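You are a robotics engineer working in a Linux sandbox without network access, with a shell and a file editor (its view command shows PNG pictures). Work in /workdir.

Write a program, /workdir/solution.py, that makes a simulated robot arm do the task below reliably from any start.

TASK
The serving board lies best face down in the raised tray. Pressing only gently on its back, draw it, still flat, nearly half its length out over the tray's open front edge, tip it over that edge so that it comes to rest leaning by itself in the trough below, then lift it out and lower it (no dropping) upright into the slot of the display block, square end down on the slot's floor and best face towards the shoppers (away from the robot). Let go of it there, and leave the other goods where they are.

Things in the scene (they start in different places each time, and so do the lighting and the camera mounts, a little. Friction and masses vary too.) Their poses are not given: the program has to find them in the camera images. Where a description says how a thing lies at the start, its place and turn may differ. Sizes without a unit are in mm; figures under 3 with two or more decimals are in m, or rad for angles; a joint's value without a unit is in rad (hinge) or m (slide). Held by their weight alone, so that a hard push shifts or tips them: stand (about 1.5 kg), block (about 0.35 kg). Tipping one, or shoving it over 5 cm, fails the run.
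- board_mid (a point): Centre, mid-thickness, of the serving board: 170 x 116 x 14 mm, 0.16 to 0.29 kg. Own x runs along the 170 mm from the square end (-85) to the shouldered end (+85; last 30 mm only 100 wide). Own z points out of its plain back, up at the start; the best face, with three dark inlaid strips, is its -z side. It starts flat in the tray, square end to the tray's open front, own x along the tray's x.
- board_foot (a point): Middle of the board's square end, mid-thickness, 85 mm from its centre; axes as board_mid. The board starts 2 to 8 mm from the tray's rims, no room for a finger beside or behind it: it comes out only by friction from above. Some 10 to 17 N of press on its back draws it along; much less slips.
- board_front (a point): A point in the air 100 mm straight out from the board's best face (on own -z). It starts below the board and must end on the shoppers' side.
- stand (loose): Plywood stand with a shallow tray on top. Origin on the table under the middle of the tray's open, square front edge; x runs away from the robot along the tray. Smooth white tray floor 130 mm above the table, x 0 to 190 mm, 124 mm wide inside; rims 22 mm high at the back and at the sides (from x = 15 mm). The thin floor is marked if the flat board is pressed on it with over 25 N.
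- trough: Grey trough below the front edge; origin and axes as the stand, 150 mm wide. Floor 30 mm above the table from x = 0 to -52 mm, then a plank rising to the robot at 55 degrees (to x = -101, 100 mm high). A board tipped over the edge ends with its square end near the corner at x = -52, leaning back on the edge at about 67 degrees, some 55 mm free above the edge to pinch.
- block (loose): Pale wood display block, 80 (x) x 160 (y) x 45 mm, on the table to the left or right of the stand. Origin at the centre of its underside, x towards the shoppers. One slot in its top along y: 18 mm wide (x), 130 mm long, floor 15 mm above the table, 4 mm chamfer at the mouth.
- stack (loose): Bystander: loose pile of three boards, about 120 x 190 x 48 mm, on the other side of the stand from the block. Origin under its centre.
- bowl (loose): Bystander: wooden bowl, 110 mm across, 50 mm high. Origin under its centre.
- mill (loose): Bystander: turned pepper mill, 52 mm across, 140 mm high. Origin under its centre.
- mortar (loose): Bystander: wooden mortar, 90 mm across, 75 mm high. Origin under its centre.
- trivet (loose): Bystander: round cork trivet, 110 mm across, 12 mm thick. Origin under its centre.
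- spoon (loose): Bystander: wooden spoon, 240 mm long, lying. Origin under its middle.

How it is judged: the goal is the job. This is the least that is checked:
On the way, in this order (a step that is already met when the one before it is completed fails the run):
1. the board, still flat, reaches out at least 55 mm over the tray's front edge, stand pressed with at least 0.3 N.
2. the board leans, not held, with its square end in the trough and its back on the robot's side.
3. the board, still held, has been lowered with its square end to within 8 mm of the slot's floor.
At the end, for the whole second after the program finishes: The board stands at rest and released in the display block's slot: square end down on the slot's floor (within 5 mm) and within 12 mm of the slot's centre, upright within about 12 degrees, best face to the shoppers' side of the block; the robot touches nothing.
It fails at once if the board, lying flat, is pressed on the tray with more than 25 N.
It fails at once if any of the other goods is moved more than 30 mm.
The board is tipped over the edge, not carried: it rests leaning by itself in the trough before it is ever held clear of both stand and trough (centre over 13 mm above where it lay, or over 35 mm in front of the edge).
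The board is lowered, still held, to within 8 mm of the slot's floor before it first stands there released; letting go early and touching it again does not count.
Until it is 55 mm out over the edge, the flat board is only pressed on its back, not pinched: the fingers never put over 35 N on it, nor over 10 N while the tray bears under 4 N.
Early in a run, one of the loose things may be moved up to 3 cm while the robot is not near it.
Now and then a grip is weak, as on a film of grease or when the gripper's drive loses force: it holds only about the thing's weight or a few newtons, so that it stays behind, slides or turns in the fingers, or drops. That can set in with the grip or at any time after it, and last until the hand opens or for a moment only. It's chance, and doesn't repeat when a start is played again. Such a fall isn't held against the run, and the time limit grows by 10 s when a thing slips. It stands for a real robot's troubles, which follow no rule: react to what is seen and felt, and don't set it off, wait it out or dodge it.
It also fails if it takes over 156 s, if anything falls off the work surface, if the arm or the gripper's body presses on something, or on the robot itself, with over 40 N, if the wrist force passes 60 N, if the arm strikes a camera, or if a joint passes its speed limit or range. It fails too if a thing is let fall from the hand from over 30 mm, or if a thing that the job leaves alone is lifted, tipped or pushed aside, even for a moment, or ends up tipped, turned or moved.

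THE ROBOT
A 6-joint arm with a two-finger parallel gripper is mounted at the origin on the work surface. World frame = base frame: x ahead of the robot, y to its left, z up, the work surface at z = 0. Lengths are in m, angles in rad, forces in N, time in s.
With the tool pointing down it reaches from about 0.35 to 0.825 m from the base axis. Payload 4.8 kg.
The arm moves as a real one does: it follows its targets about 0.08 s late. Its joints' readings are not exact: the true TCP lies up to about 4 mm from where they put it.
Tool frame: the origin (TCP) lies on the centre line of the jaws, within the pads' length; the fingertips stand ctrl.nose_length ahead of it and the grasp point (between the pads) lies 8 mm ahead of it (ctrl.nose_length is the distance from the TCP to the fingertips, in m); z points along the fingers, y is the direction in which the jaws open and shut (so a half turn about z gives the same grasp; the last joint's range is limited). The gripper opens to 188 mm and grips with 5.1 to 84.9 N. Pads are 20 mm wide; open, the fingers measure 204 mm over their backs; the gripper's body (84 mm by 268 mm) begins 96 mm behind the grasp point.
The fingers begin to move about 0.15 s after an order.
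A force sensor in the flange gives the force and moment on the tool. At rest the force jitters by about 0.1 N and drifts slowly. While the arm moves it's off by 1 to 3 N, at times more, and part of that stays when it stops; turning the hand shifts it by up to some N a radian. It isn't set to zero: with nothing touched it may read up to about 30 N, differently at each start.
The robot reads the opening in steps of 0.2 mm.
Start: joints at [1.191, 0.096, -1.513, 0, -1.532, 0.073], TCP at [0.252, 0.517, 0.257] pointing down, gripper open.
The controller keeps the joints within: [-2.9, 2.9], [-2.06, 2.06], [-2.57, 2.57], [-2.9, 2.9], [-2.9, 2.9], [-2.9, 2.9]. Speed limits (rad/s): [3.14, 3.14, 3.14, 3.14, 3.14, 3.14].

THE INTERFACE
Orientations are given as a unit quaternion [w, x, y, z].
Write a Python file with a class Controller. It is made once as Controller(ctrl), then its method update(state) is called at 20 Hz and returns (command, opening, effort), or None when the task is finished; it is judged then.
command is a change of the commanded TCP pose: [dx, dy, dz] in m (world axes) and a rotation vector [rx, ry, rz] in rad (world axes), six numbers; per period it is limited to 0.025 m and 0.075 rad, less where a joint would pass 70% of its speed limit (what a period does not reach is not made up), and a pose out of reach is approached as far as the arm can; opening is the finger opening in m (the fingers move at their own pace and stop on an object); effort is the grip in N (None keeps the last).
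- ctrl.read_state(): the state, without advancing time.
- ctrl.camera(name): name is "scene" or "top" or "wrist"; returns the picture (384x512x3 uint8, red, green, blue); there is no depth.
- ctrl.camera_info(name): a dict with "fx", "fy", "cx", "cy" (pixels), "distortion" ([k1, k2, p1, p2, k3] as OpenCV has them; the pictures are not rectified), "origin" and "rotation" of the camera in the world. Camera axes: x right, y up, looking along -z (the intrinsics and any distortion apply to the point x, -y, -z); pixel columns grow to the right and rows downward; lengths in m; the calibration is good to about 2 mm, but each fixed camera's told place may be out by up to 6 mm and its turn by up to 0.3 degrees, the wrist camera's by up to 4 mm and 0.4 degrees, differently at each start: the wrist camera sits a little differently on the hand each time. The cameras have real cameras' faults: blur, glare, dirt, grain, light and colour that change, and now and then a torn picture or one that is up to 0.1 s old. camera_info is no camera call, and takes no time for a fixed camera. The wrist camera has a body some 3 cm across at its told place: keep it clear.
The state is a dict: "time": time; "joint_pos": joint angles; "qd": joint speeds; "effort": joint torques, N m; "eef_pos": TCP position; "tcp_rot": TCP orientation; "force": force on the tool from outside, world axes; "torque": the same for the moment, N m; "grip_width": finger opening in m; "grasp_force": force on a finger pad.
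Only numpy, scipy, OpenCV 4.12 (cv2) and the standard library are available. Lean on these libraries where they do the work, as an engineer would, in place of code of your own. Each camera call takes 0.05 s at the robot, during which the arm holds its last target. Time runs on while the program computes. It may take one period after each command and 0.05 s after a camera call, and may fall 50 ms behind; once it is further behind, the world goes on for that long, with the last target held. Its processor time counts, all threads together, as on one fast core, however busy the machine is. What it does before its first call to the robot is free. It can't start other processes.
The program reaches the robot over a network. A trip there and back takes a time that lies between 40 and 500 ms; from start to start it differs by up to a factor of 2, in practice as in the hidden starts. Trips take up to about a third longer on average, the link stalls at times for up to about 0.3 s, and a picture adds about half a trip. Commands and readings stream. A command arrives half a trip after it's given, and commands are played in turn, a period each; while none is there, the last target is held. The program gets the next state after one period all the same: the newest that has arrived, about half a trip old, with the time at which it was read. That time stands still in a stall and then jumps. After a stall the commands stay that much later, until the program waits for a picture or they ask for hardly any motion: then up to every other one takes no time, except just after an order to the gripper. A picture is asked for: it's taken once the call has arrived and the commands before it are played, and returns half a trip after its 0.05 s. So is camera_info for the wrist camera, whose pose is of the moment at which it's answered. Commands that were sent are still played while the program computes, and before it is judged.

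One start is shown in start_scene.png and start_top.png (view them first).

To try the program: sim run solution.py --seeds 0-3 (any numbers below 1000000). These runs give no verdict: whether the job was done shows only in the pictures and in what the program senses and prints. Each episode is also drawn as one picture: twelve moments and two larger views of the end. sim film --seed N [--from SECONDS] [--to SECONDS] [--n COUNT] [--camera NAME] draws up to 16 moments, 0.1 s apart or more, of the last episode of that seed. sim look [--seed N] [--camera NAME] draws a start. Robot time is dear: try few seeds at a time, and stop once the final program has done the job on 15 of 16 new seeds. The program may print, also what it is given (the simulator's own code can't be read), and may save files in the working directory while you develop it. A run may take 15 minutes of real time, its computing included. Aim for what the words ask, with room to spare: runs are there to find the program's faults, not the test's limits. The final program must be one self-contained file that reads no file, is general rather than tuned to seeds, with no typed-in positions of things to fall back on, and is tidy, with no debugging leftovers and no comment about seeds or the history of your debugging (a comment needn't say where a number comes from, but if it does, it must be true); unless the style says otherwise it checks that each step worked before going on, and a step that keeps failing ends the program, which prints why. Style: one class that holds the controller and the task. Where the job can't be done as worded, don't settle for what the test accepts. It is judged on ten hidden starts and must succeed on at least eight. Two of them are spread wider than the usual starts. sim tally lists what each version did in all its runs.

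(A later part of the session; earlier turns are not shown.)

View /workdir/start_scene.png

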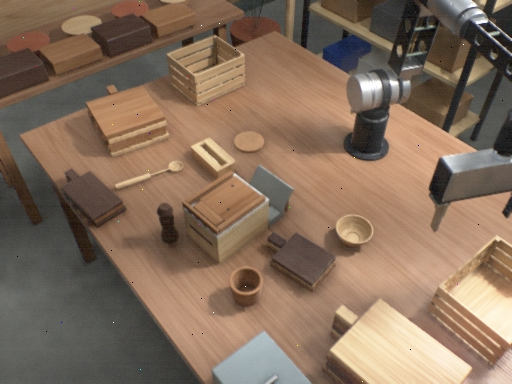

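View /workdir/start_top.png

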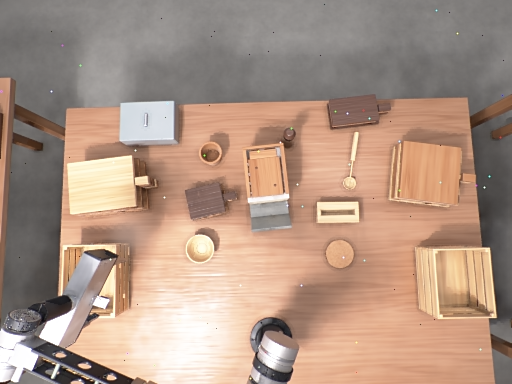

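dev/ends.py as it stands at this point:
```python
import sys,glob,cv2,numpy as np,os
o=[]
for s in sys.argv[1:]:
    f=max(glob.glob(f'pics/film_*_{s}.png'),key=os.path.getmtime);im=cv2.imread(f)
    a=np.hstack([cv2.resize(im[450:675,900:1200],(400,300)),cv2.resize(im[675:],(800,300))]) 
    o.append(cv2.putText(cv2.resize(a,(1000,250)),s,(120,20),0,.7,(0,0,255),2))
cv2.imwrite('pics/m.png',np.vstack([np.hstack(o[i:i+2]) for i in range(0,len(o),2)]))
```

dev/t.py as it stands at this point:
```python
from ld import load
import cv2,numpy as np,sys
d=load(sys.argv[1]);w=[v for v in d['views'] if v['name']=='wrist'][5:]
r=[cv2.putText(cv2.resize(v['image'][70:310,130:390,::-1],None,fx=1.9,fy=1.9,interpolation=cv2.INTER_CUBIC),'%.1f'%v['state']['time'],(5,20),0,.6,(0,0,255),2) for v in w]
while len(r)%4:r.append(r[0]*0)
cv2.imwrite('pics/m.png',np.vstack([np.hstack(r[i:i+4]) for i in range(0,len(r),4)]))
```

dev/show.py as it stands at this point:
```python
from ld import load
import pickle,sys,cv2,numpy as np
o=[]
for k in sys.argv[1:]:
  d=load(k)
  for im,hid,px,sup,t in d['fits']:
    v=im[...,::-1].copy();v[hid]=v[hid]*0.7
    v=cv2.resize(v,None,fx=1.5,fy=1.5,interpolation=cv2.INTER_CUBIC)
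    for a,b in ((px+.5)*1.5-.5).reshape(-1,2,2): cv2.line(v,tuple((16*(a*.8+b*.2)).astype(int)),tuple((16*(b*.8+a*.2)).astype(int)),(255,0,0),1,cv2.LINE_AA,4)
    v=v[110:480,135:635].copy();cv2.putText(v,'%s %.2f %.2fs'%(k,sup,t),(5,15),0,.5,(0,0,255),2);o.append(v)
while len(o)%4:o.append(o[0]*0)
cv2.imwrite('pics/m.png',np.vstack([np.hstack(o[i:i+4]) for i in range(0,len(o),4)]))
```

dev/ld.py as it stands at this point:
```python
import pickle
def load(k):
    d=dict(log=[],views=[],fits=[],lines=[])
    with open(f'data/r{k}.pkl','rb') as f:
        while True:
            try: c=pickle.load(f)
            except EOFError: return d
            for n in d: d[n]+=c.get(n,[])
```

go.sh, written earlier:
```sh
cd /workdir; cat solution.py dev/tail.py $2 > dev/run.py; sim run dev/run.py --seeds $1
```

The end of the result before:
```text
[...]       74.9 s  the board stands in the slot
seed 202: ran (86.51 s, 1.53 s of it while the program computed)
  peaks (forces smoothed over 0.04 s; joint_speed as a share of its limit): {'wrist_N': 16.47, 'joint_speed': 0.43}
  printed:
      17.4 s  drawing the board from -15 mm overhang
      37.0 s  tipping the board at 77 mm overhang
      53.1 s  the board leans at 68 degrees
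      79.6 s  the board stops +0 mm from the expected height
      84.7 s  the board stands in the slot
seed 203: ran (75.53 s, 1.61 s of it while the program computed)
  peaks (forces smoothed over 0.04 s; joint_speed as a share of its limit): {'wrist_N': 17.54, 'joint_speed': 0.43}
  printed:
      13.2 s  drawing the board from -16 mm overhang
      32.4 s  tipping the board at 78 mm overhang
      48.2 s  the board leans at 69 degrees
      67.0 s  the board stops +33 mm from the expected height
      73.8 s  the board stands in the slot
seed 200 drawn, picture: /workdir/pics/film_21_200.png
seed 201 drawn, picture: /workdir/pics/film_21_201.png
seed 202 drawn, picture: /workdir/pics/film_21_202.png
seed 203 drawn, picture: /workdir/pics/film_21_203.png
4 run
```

```bash
cd /workdir; python3 dev/ends.py 200 201 202 203; sim film --seed 203 --from 56 --to 71 --n 16 --camera wrist; sim tally | tail -5
```

View /workdir/pics/m.png

View /workdir/pics/part_6_203.png

```text
picture: /workdir/pics/part_6_203.png
version 9, dev/run.py: 1 runs, on seeds 102; peak wrist force 16 N, highest fall 40 mm, largest shift of a thing to be left alone 0 mm
version 10, dev/run.py: 1 runs, on seeds 104; peak wrist force 18 N, highest fall 49 mm, largest shift of a thing to be left alone 0 mm
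version 11, dev/run.py: 1 runs, on seeds 105; peak wrist force 17 N, highest fall 30 mm, largest shift of a thing to be left alone 0 mm
version 12, dev/run.py: 1 runs, on seeds 105; peak wrist force 17 N, highest fall 35 mm, largest shift of a thing to be left alone 0 mm
version 13, solution.py as it stands: 4 runs, on seeds 200-203; peak wrist force 18 N, highest fall 37 mm, largest shift of a thing to be left alone 10 mm
```

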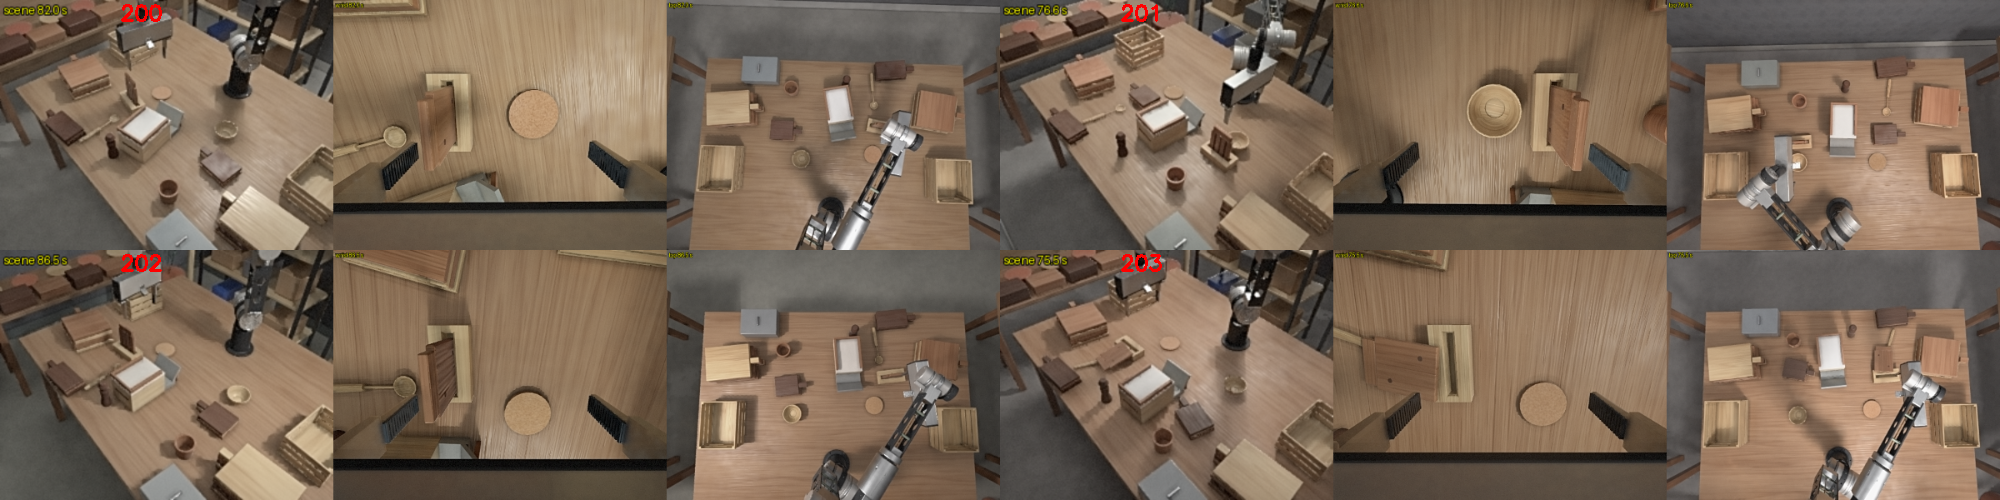

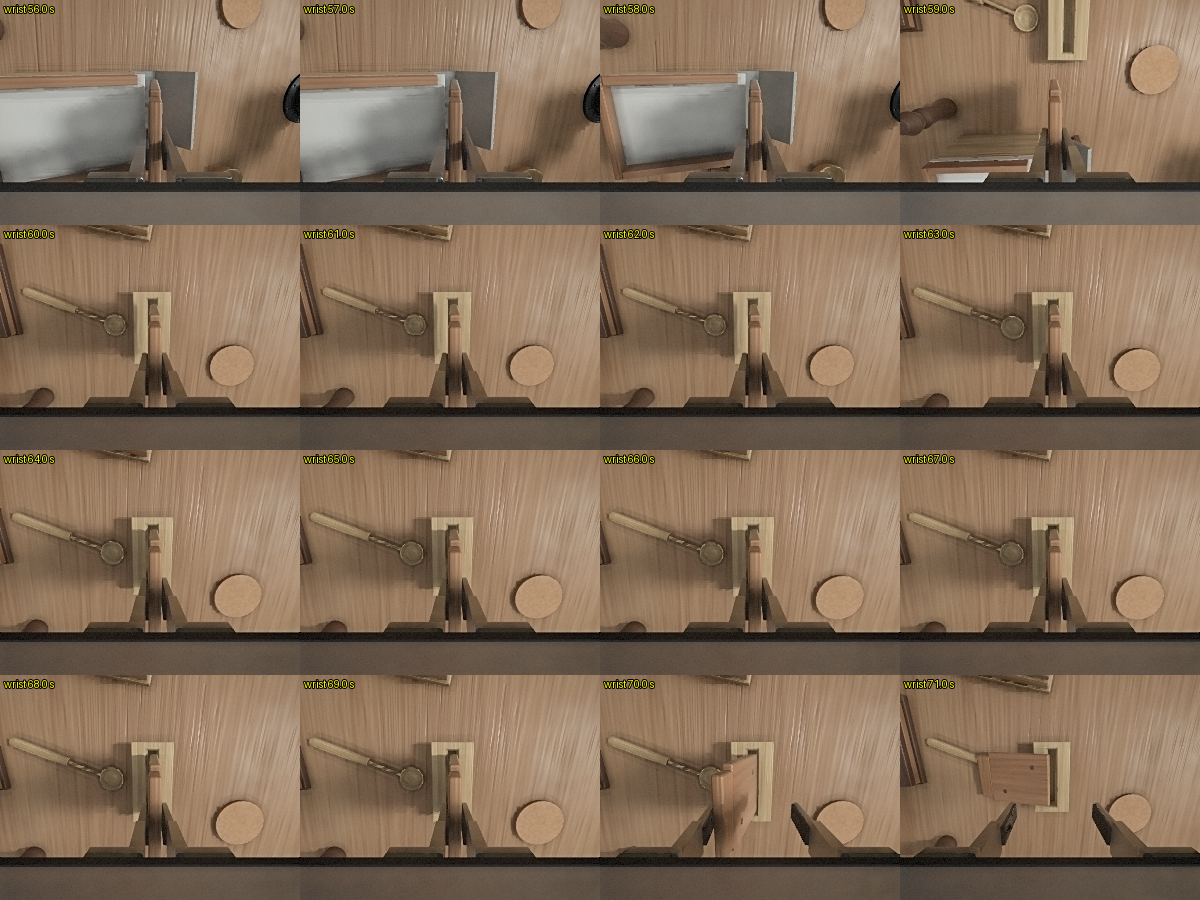

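```bash
cd /workdir; bash dev/go.sh 203; python3 dev/t.py 16; cp pics/m.png pics/a.png; python3 dev/show.py 16
```

View /workdir/pics/a.png

View /workdir/pics/m.png

```text
seed 203: ran (74.68 s, 1.46 s of it while the program computed)
  peaks (forces smoothed over 0.04 s; joint_speed as a share of its limit): {'wrist_N': 16.36, 'joint_speed': 0.43}
  printed:
    /workdir/data/r16.pkl
      13.2 s  drawing the board from -16 mm overhang
          follow [0. 0. 0.] 0.49 0.49
      32.1 s  tipping the board at 78 mm overhang
          follow [0. 0. 0.] 0.52 0.52
      47.1 s  the board leans at 69 degrees
          match [0.5604 0.9729 0.5706]
          follow [ 0. -0.  0.] 0.52 0.54
      66.1 s  the board stops +34 mm from the expected height
          match [0.4272 0.566  0.2664]
      72.9 s  the board stands in the slot
    pictures 23 looks 10
seed 203 drawn, picture: /workdir/pics/film_22_203.png
1 run
```

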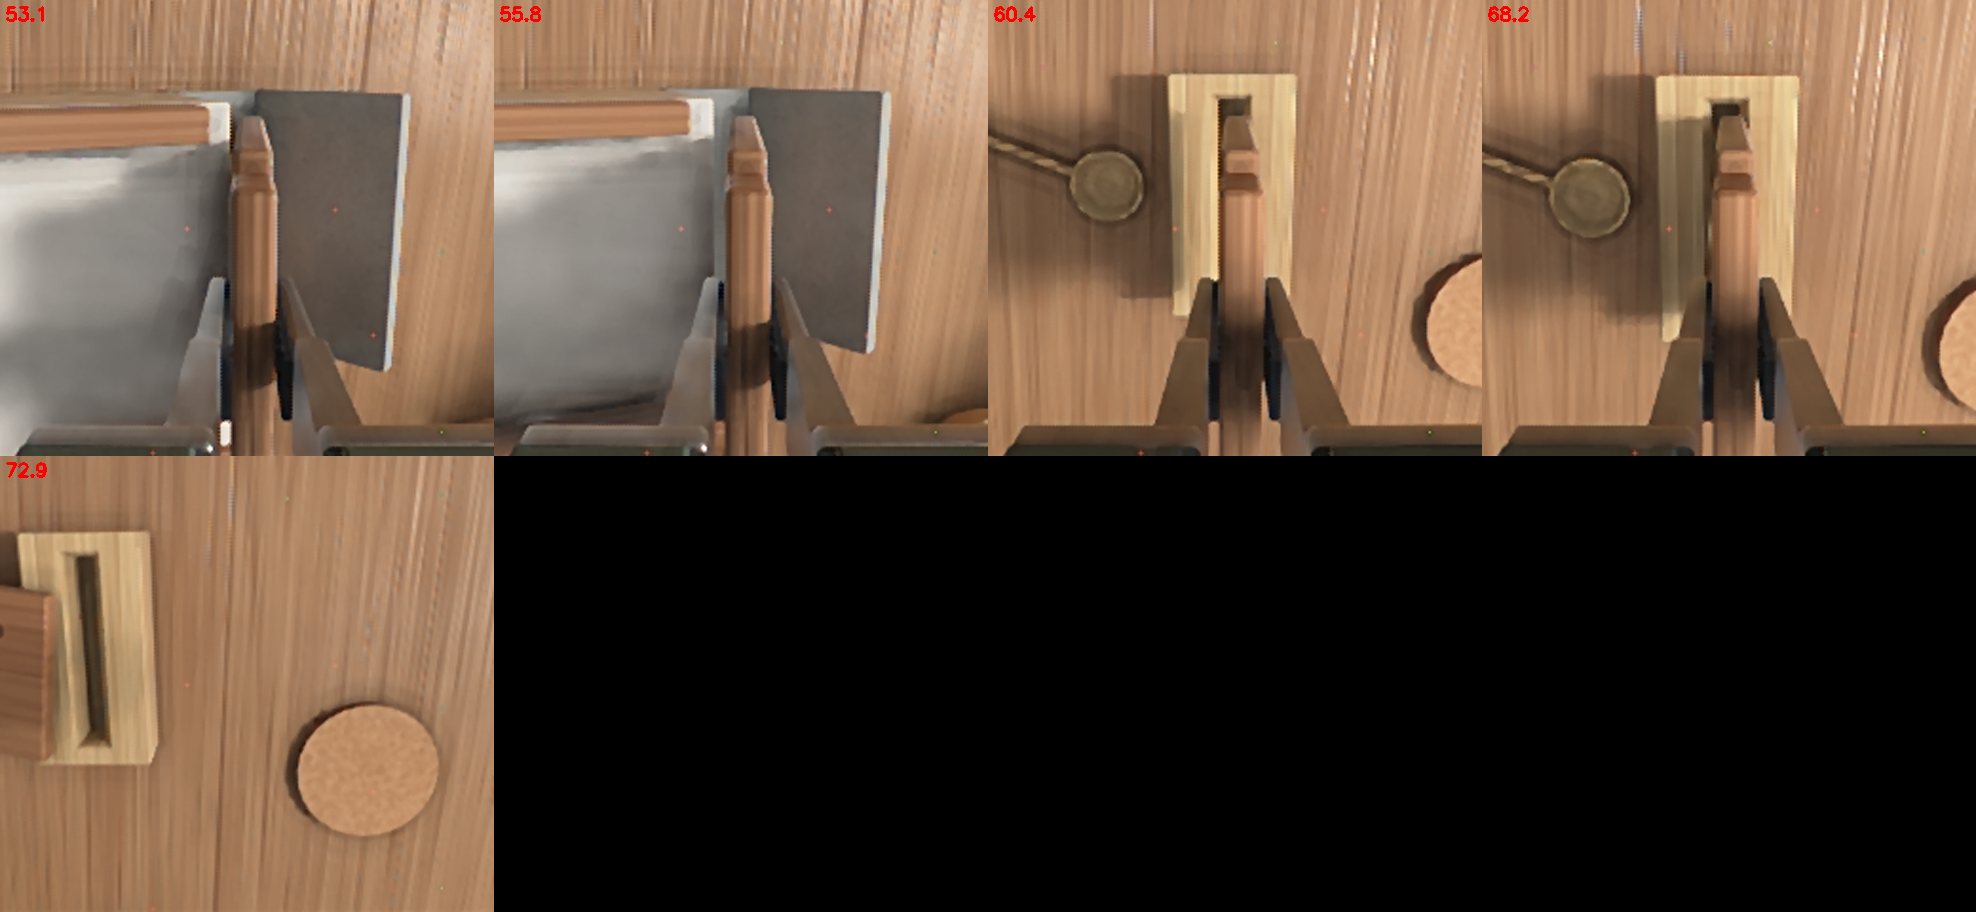

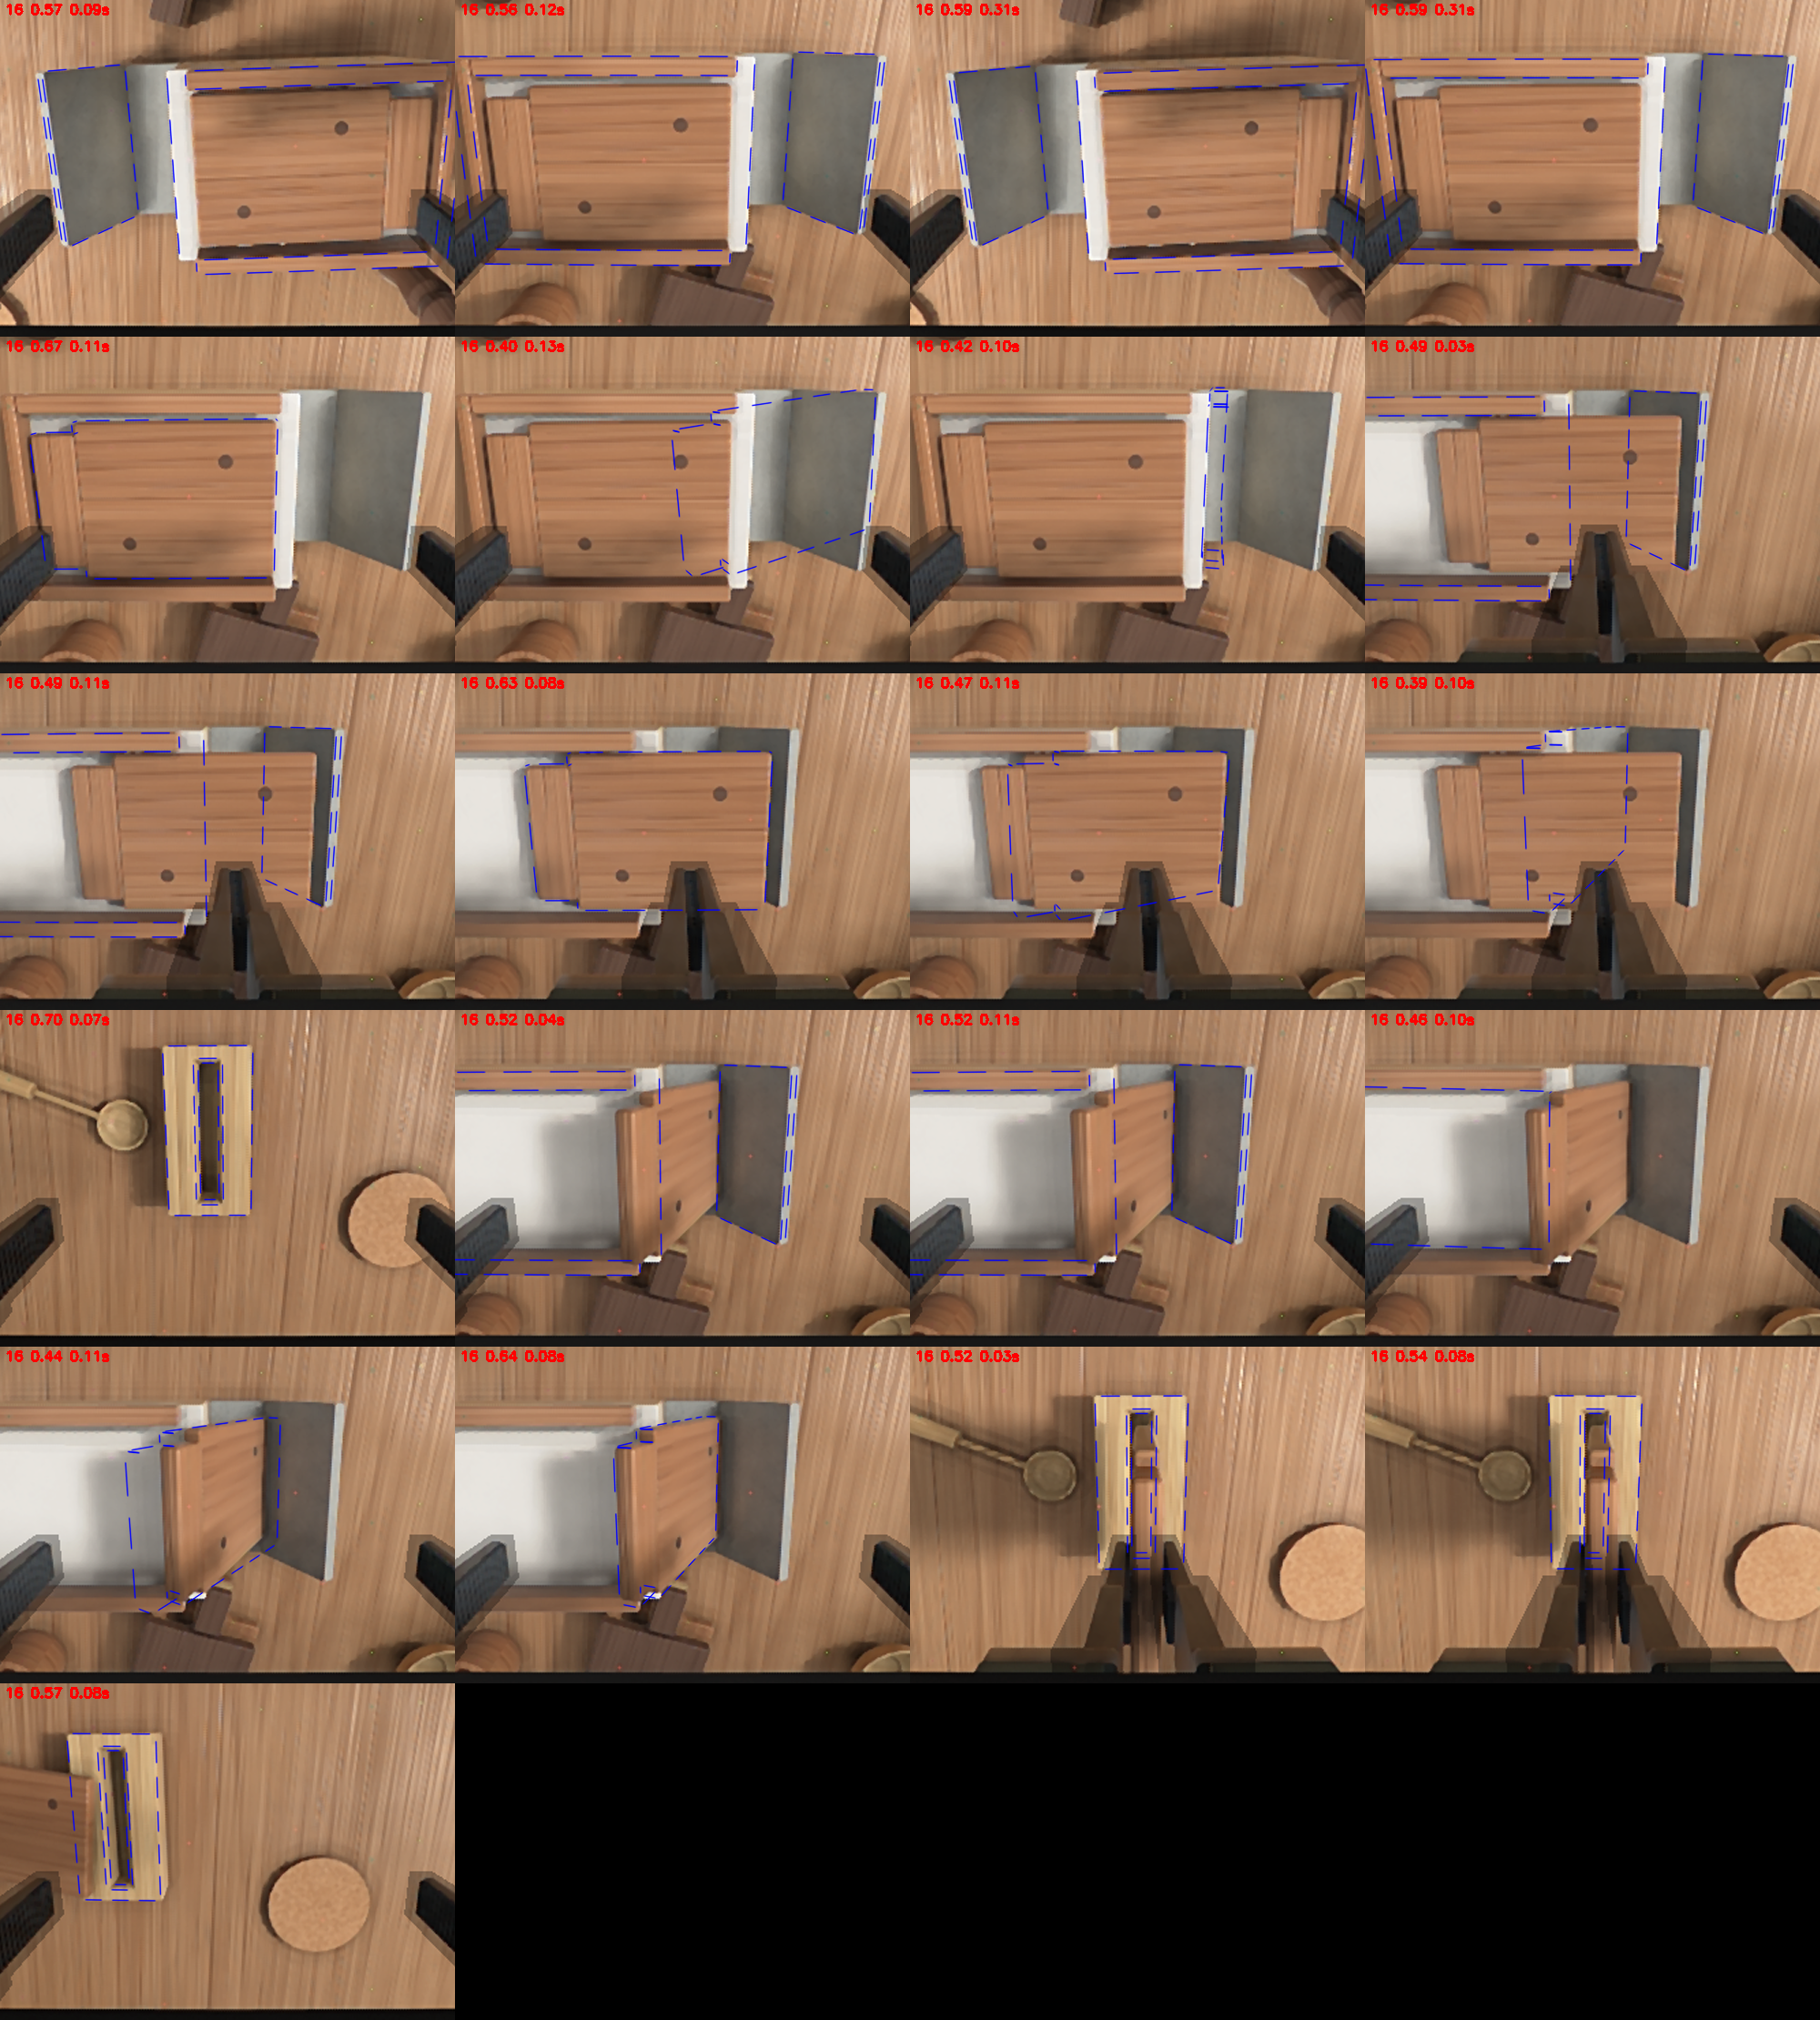

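```bash
cd /workdir; cat > dev/off9.py <<'E'
import sys;sys.path.insert(0,'dev')
exec(open('solution.py').read())
from ld import load
np.set_printoptions(precision=1,suppress=True,linewidth=170)
def V(v): return SimpleNamespace(image=v['image'].astype(np.float32),**v['view'])
for k,idx in ((6,(7,8)),(7,(7,8)),(13,(11,12)),(16,(7,8))):
    d=load(k);W=[v for v in d['views'] if v['name']=='wrist']
    for i in idx:
        v=V(W[i]);B=W[i]['block'].copy();B[2,3]=.0019
        b,s=Controller.refit(v,BLOCK_EDGES,B,.006)
        foot=point(v.tool,z=.147)
        # apparent board position across the jaws
        hand=v.tool@np.linalg.inv(pose(yaw=W[i]['target'][6],roll=np.pi))
        pl=lambda _,x,p,y,z:hand@pose(x,y,z,pitch=p)@pose(z=-.147)
        f,t=fit([v],board_edges(v,pl(v,0,0,0,0)),pl,(0,0,0,-.01),(.005,.03,.008,.03))
        print(k,i,'foot in block',point(np.linalg.inv(B),*foot)*1e3,'refit',point(np.linalg.inv(B)@b)*1e3,'yaw',round(angles(np.linalg.inv(B)@b)[0]*57,2),'hand ang',angles(np.linalg.inv(B)@hand)*57,'board in hand',f*[1e3,57,1e3,1e3],'mount',(W[i]['mount']-W[0]['mount'])[:3,3]*1e3)
d=load(16)
for st,t,o in d['log']:
    if 62<st['time']<66.3: print(round(st['time'],2),st['force'],st['torque']*10,(st['eef_pos']-t[:3])*1e3,st['eef_pos'][2].round(4))
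E
python3 dev/off9.py | awk 'NR<=8||NR%4==0'; python3 - <<'E'
import sys;sys.path.insert(0,'dev')
from ld import load
import cv2,numpy as np
W=[v for v in load(16)['views'] if v['name']=='wrist']
cv2.imwrite('pics/m.png',np.hstack([cv2.resize(W[i]['image'][100:260,215:305,::-1],None,fx=6,fy=6,interpolation=cv2.INTER_CUBIC) for i in (5,7,8)]))
E
```

View /workdir/pics/m.png

```text
6 7 foot in block [ 0.1  0.2 84.7] refit [ 1.  -0.2  0. ] yaw -0.82 hand ang [ 0. -0.  0.] board in hand [  1.2  -1.6  -7.6 -30.7] mount [-0.6 -3.  -1. ]
6 8 foot in block [  1.1 -11.   36.9] refit [ 0.6 -0.6  0. ] yaw -0.44 hand ang [ 0.  -0.1 -3.5] board in hand [ 3.  -0.2 -3.1  2.9] mount [-0.6 -3.  -1. ]
7 7 foot in block [-0.1 -0.4 84.1] refit [0.6 0.  0. ] yaw 0.39 hand ang [-0.  0. -0.] board in hand [ -2.    0.3   8.  -40. ] mount [ 2.2 -1.6  0.3]
7 8 foot in block [ 0.2  0.4 16.1] refit [0.7 1.4 0. ] yaw -0.13 hand ang [ 0.  -0.1  0.1] board in hand [ -2.7   1.1   4.4 -32.9] mount [ 2.2 -1.6  0.3]
13 11 foot in block [ 0.  -0.  87.9] refit [-2.1 -1.   0. ] yaw 0.94 hand ang [-0.  0. -0.] board in hand [  0.8   1.3  -8.  -39. ] mount [ 1.4 -0.5 -1.1]
13 12 foot in block [-0.  -0.  39.7] refit [-1.7 -0.7  0. ] yaw 0.48 hand ang [0. 0. 0.] board in hand [  1.9   0.1  -4.6 -29.8] mount [ 1.4 -0.5 -1.1]
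16 7 foot in block [ 0.2  0.  87.9] refit [1.2 0.2 0. ] yaw -0.19 hand ang [ 0. -0.  0.] board in hand [  1.1   0.1   3.3 -21.6] mount [ 0.9 -1.4 -6.1]
16 8 foot in block [ 0.1 -0.5 49.1] refit [ 0.5 -0.8  0. ] yaw 0.21 hand ang [-0.  -0.  -0.1] board in hand [ 2.1  1.7 -7.7 -6.6] mount [ 0.9 -1.4 -6.1]
62.19 [-1.2 11.5  1.1] [-4.  -1.   2.4] [-0.  -0.3  0.3] 0.2061
62.37 [-1.2 11.8  0.9] [-4.1 -1.2  2.4] [ 0.  -0.3  0. ] 0.2059
62.59 [-1.3 11.7  1.1] [-4.  -1.   2.3] [ 0.1 -0.3  0.6] 0.2059
62.79 [-1.2 11.8  1.3] [-4.  -0.9  2.3] [ 0.1 -0.3  1.6] 0.2059
62.92 [-1.3 12.   1.2] [-4.2 -0.9  2.5] [ 0.1 -0.3  2.6] 0.206
63.18 [-1.4 11.9  1.2] [-4.1 -1.   2.3] [-0.1 -0.2  2.9] 0.2052
63.39 [-1.4 11.5  1.4] [-3.9 -1.1  2.3] [-0.  -0.3  3.1] 0.2045
63.55 [-1.  12.2  0.9] [-4.1 -1.   2.4] [-0.  -0.2  3.1] 0.2034
63.78 [-0.9 11.6  1.2] [-4.1 -1.   2.5] [-0.  -0.3  3. ] 0.2024
63.98 [-1.4 12.1  1.4] [-4.1 -1.   2.3] [-0.  -0.3  3.1] 0.2014
64.19 [-1.5 12.   1.2] [-4.1 -0.9  2.5] [-0.1 -0.5  3.1] 0.2004
64.38 [-1.2 11.7  1.2] [-4.1 -1.2  2.2] [-0.1 -0.5  3.1] 0.1995
64.58 [-1.4 12.2  1. ] [-4.  -1.   2.4] [-0.1 -0.5  3.2] 0.1985
64.76 [-1.5 12.5  4.1] [-3.3 -1.   2.4] [-0.1 -0.4  3.8] 0.1982
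64.99 [-1.4 12.4  9.2] [-3.9 -0.8  2.3] [ 0.  -0.2  4. ] 0.1981
65.19 [-1.2 12.3 12.4] [-3.5 -0.8  2.4] [ 0.  -0.2  3.9] 0.198
65.33 [-1.2 12.7 14.5] [-3.3 -0.7  2.2] [ 0.  -0.2  3.9] 0.198
65.54 [-1.3 12.3 15.9] [-3.3 -0.5  2.3] [ 0.1 -0.2  3.9] 0.198
65.78 [-0.9 12.1 15.9] [-3.6 -0.7  2.2] [ 0.1 -0.2  3.2] 0.198
65.99 [-1.1 12.1 15.8] [-3.6 -0.6  2.2] [ 0.1 -0.1  0.1] 0.1979
66.17 [-1.  12.3 16.2] [-3.4 -0.7  2.4] [ 0.1 -0.2 -0.5] 0.198
```

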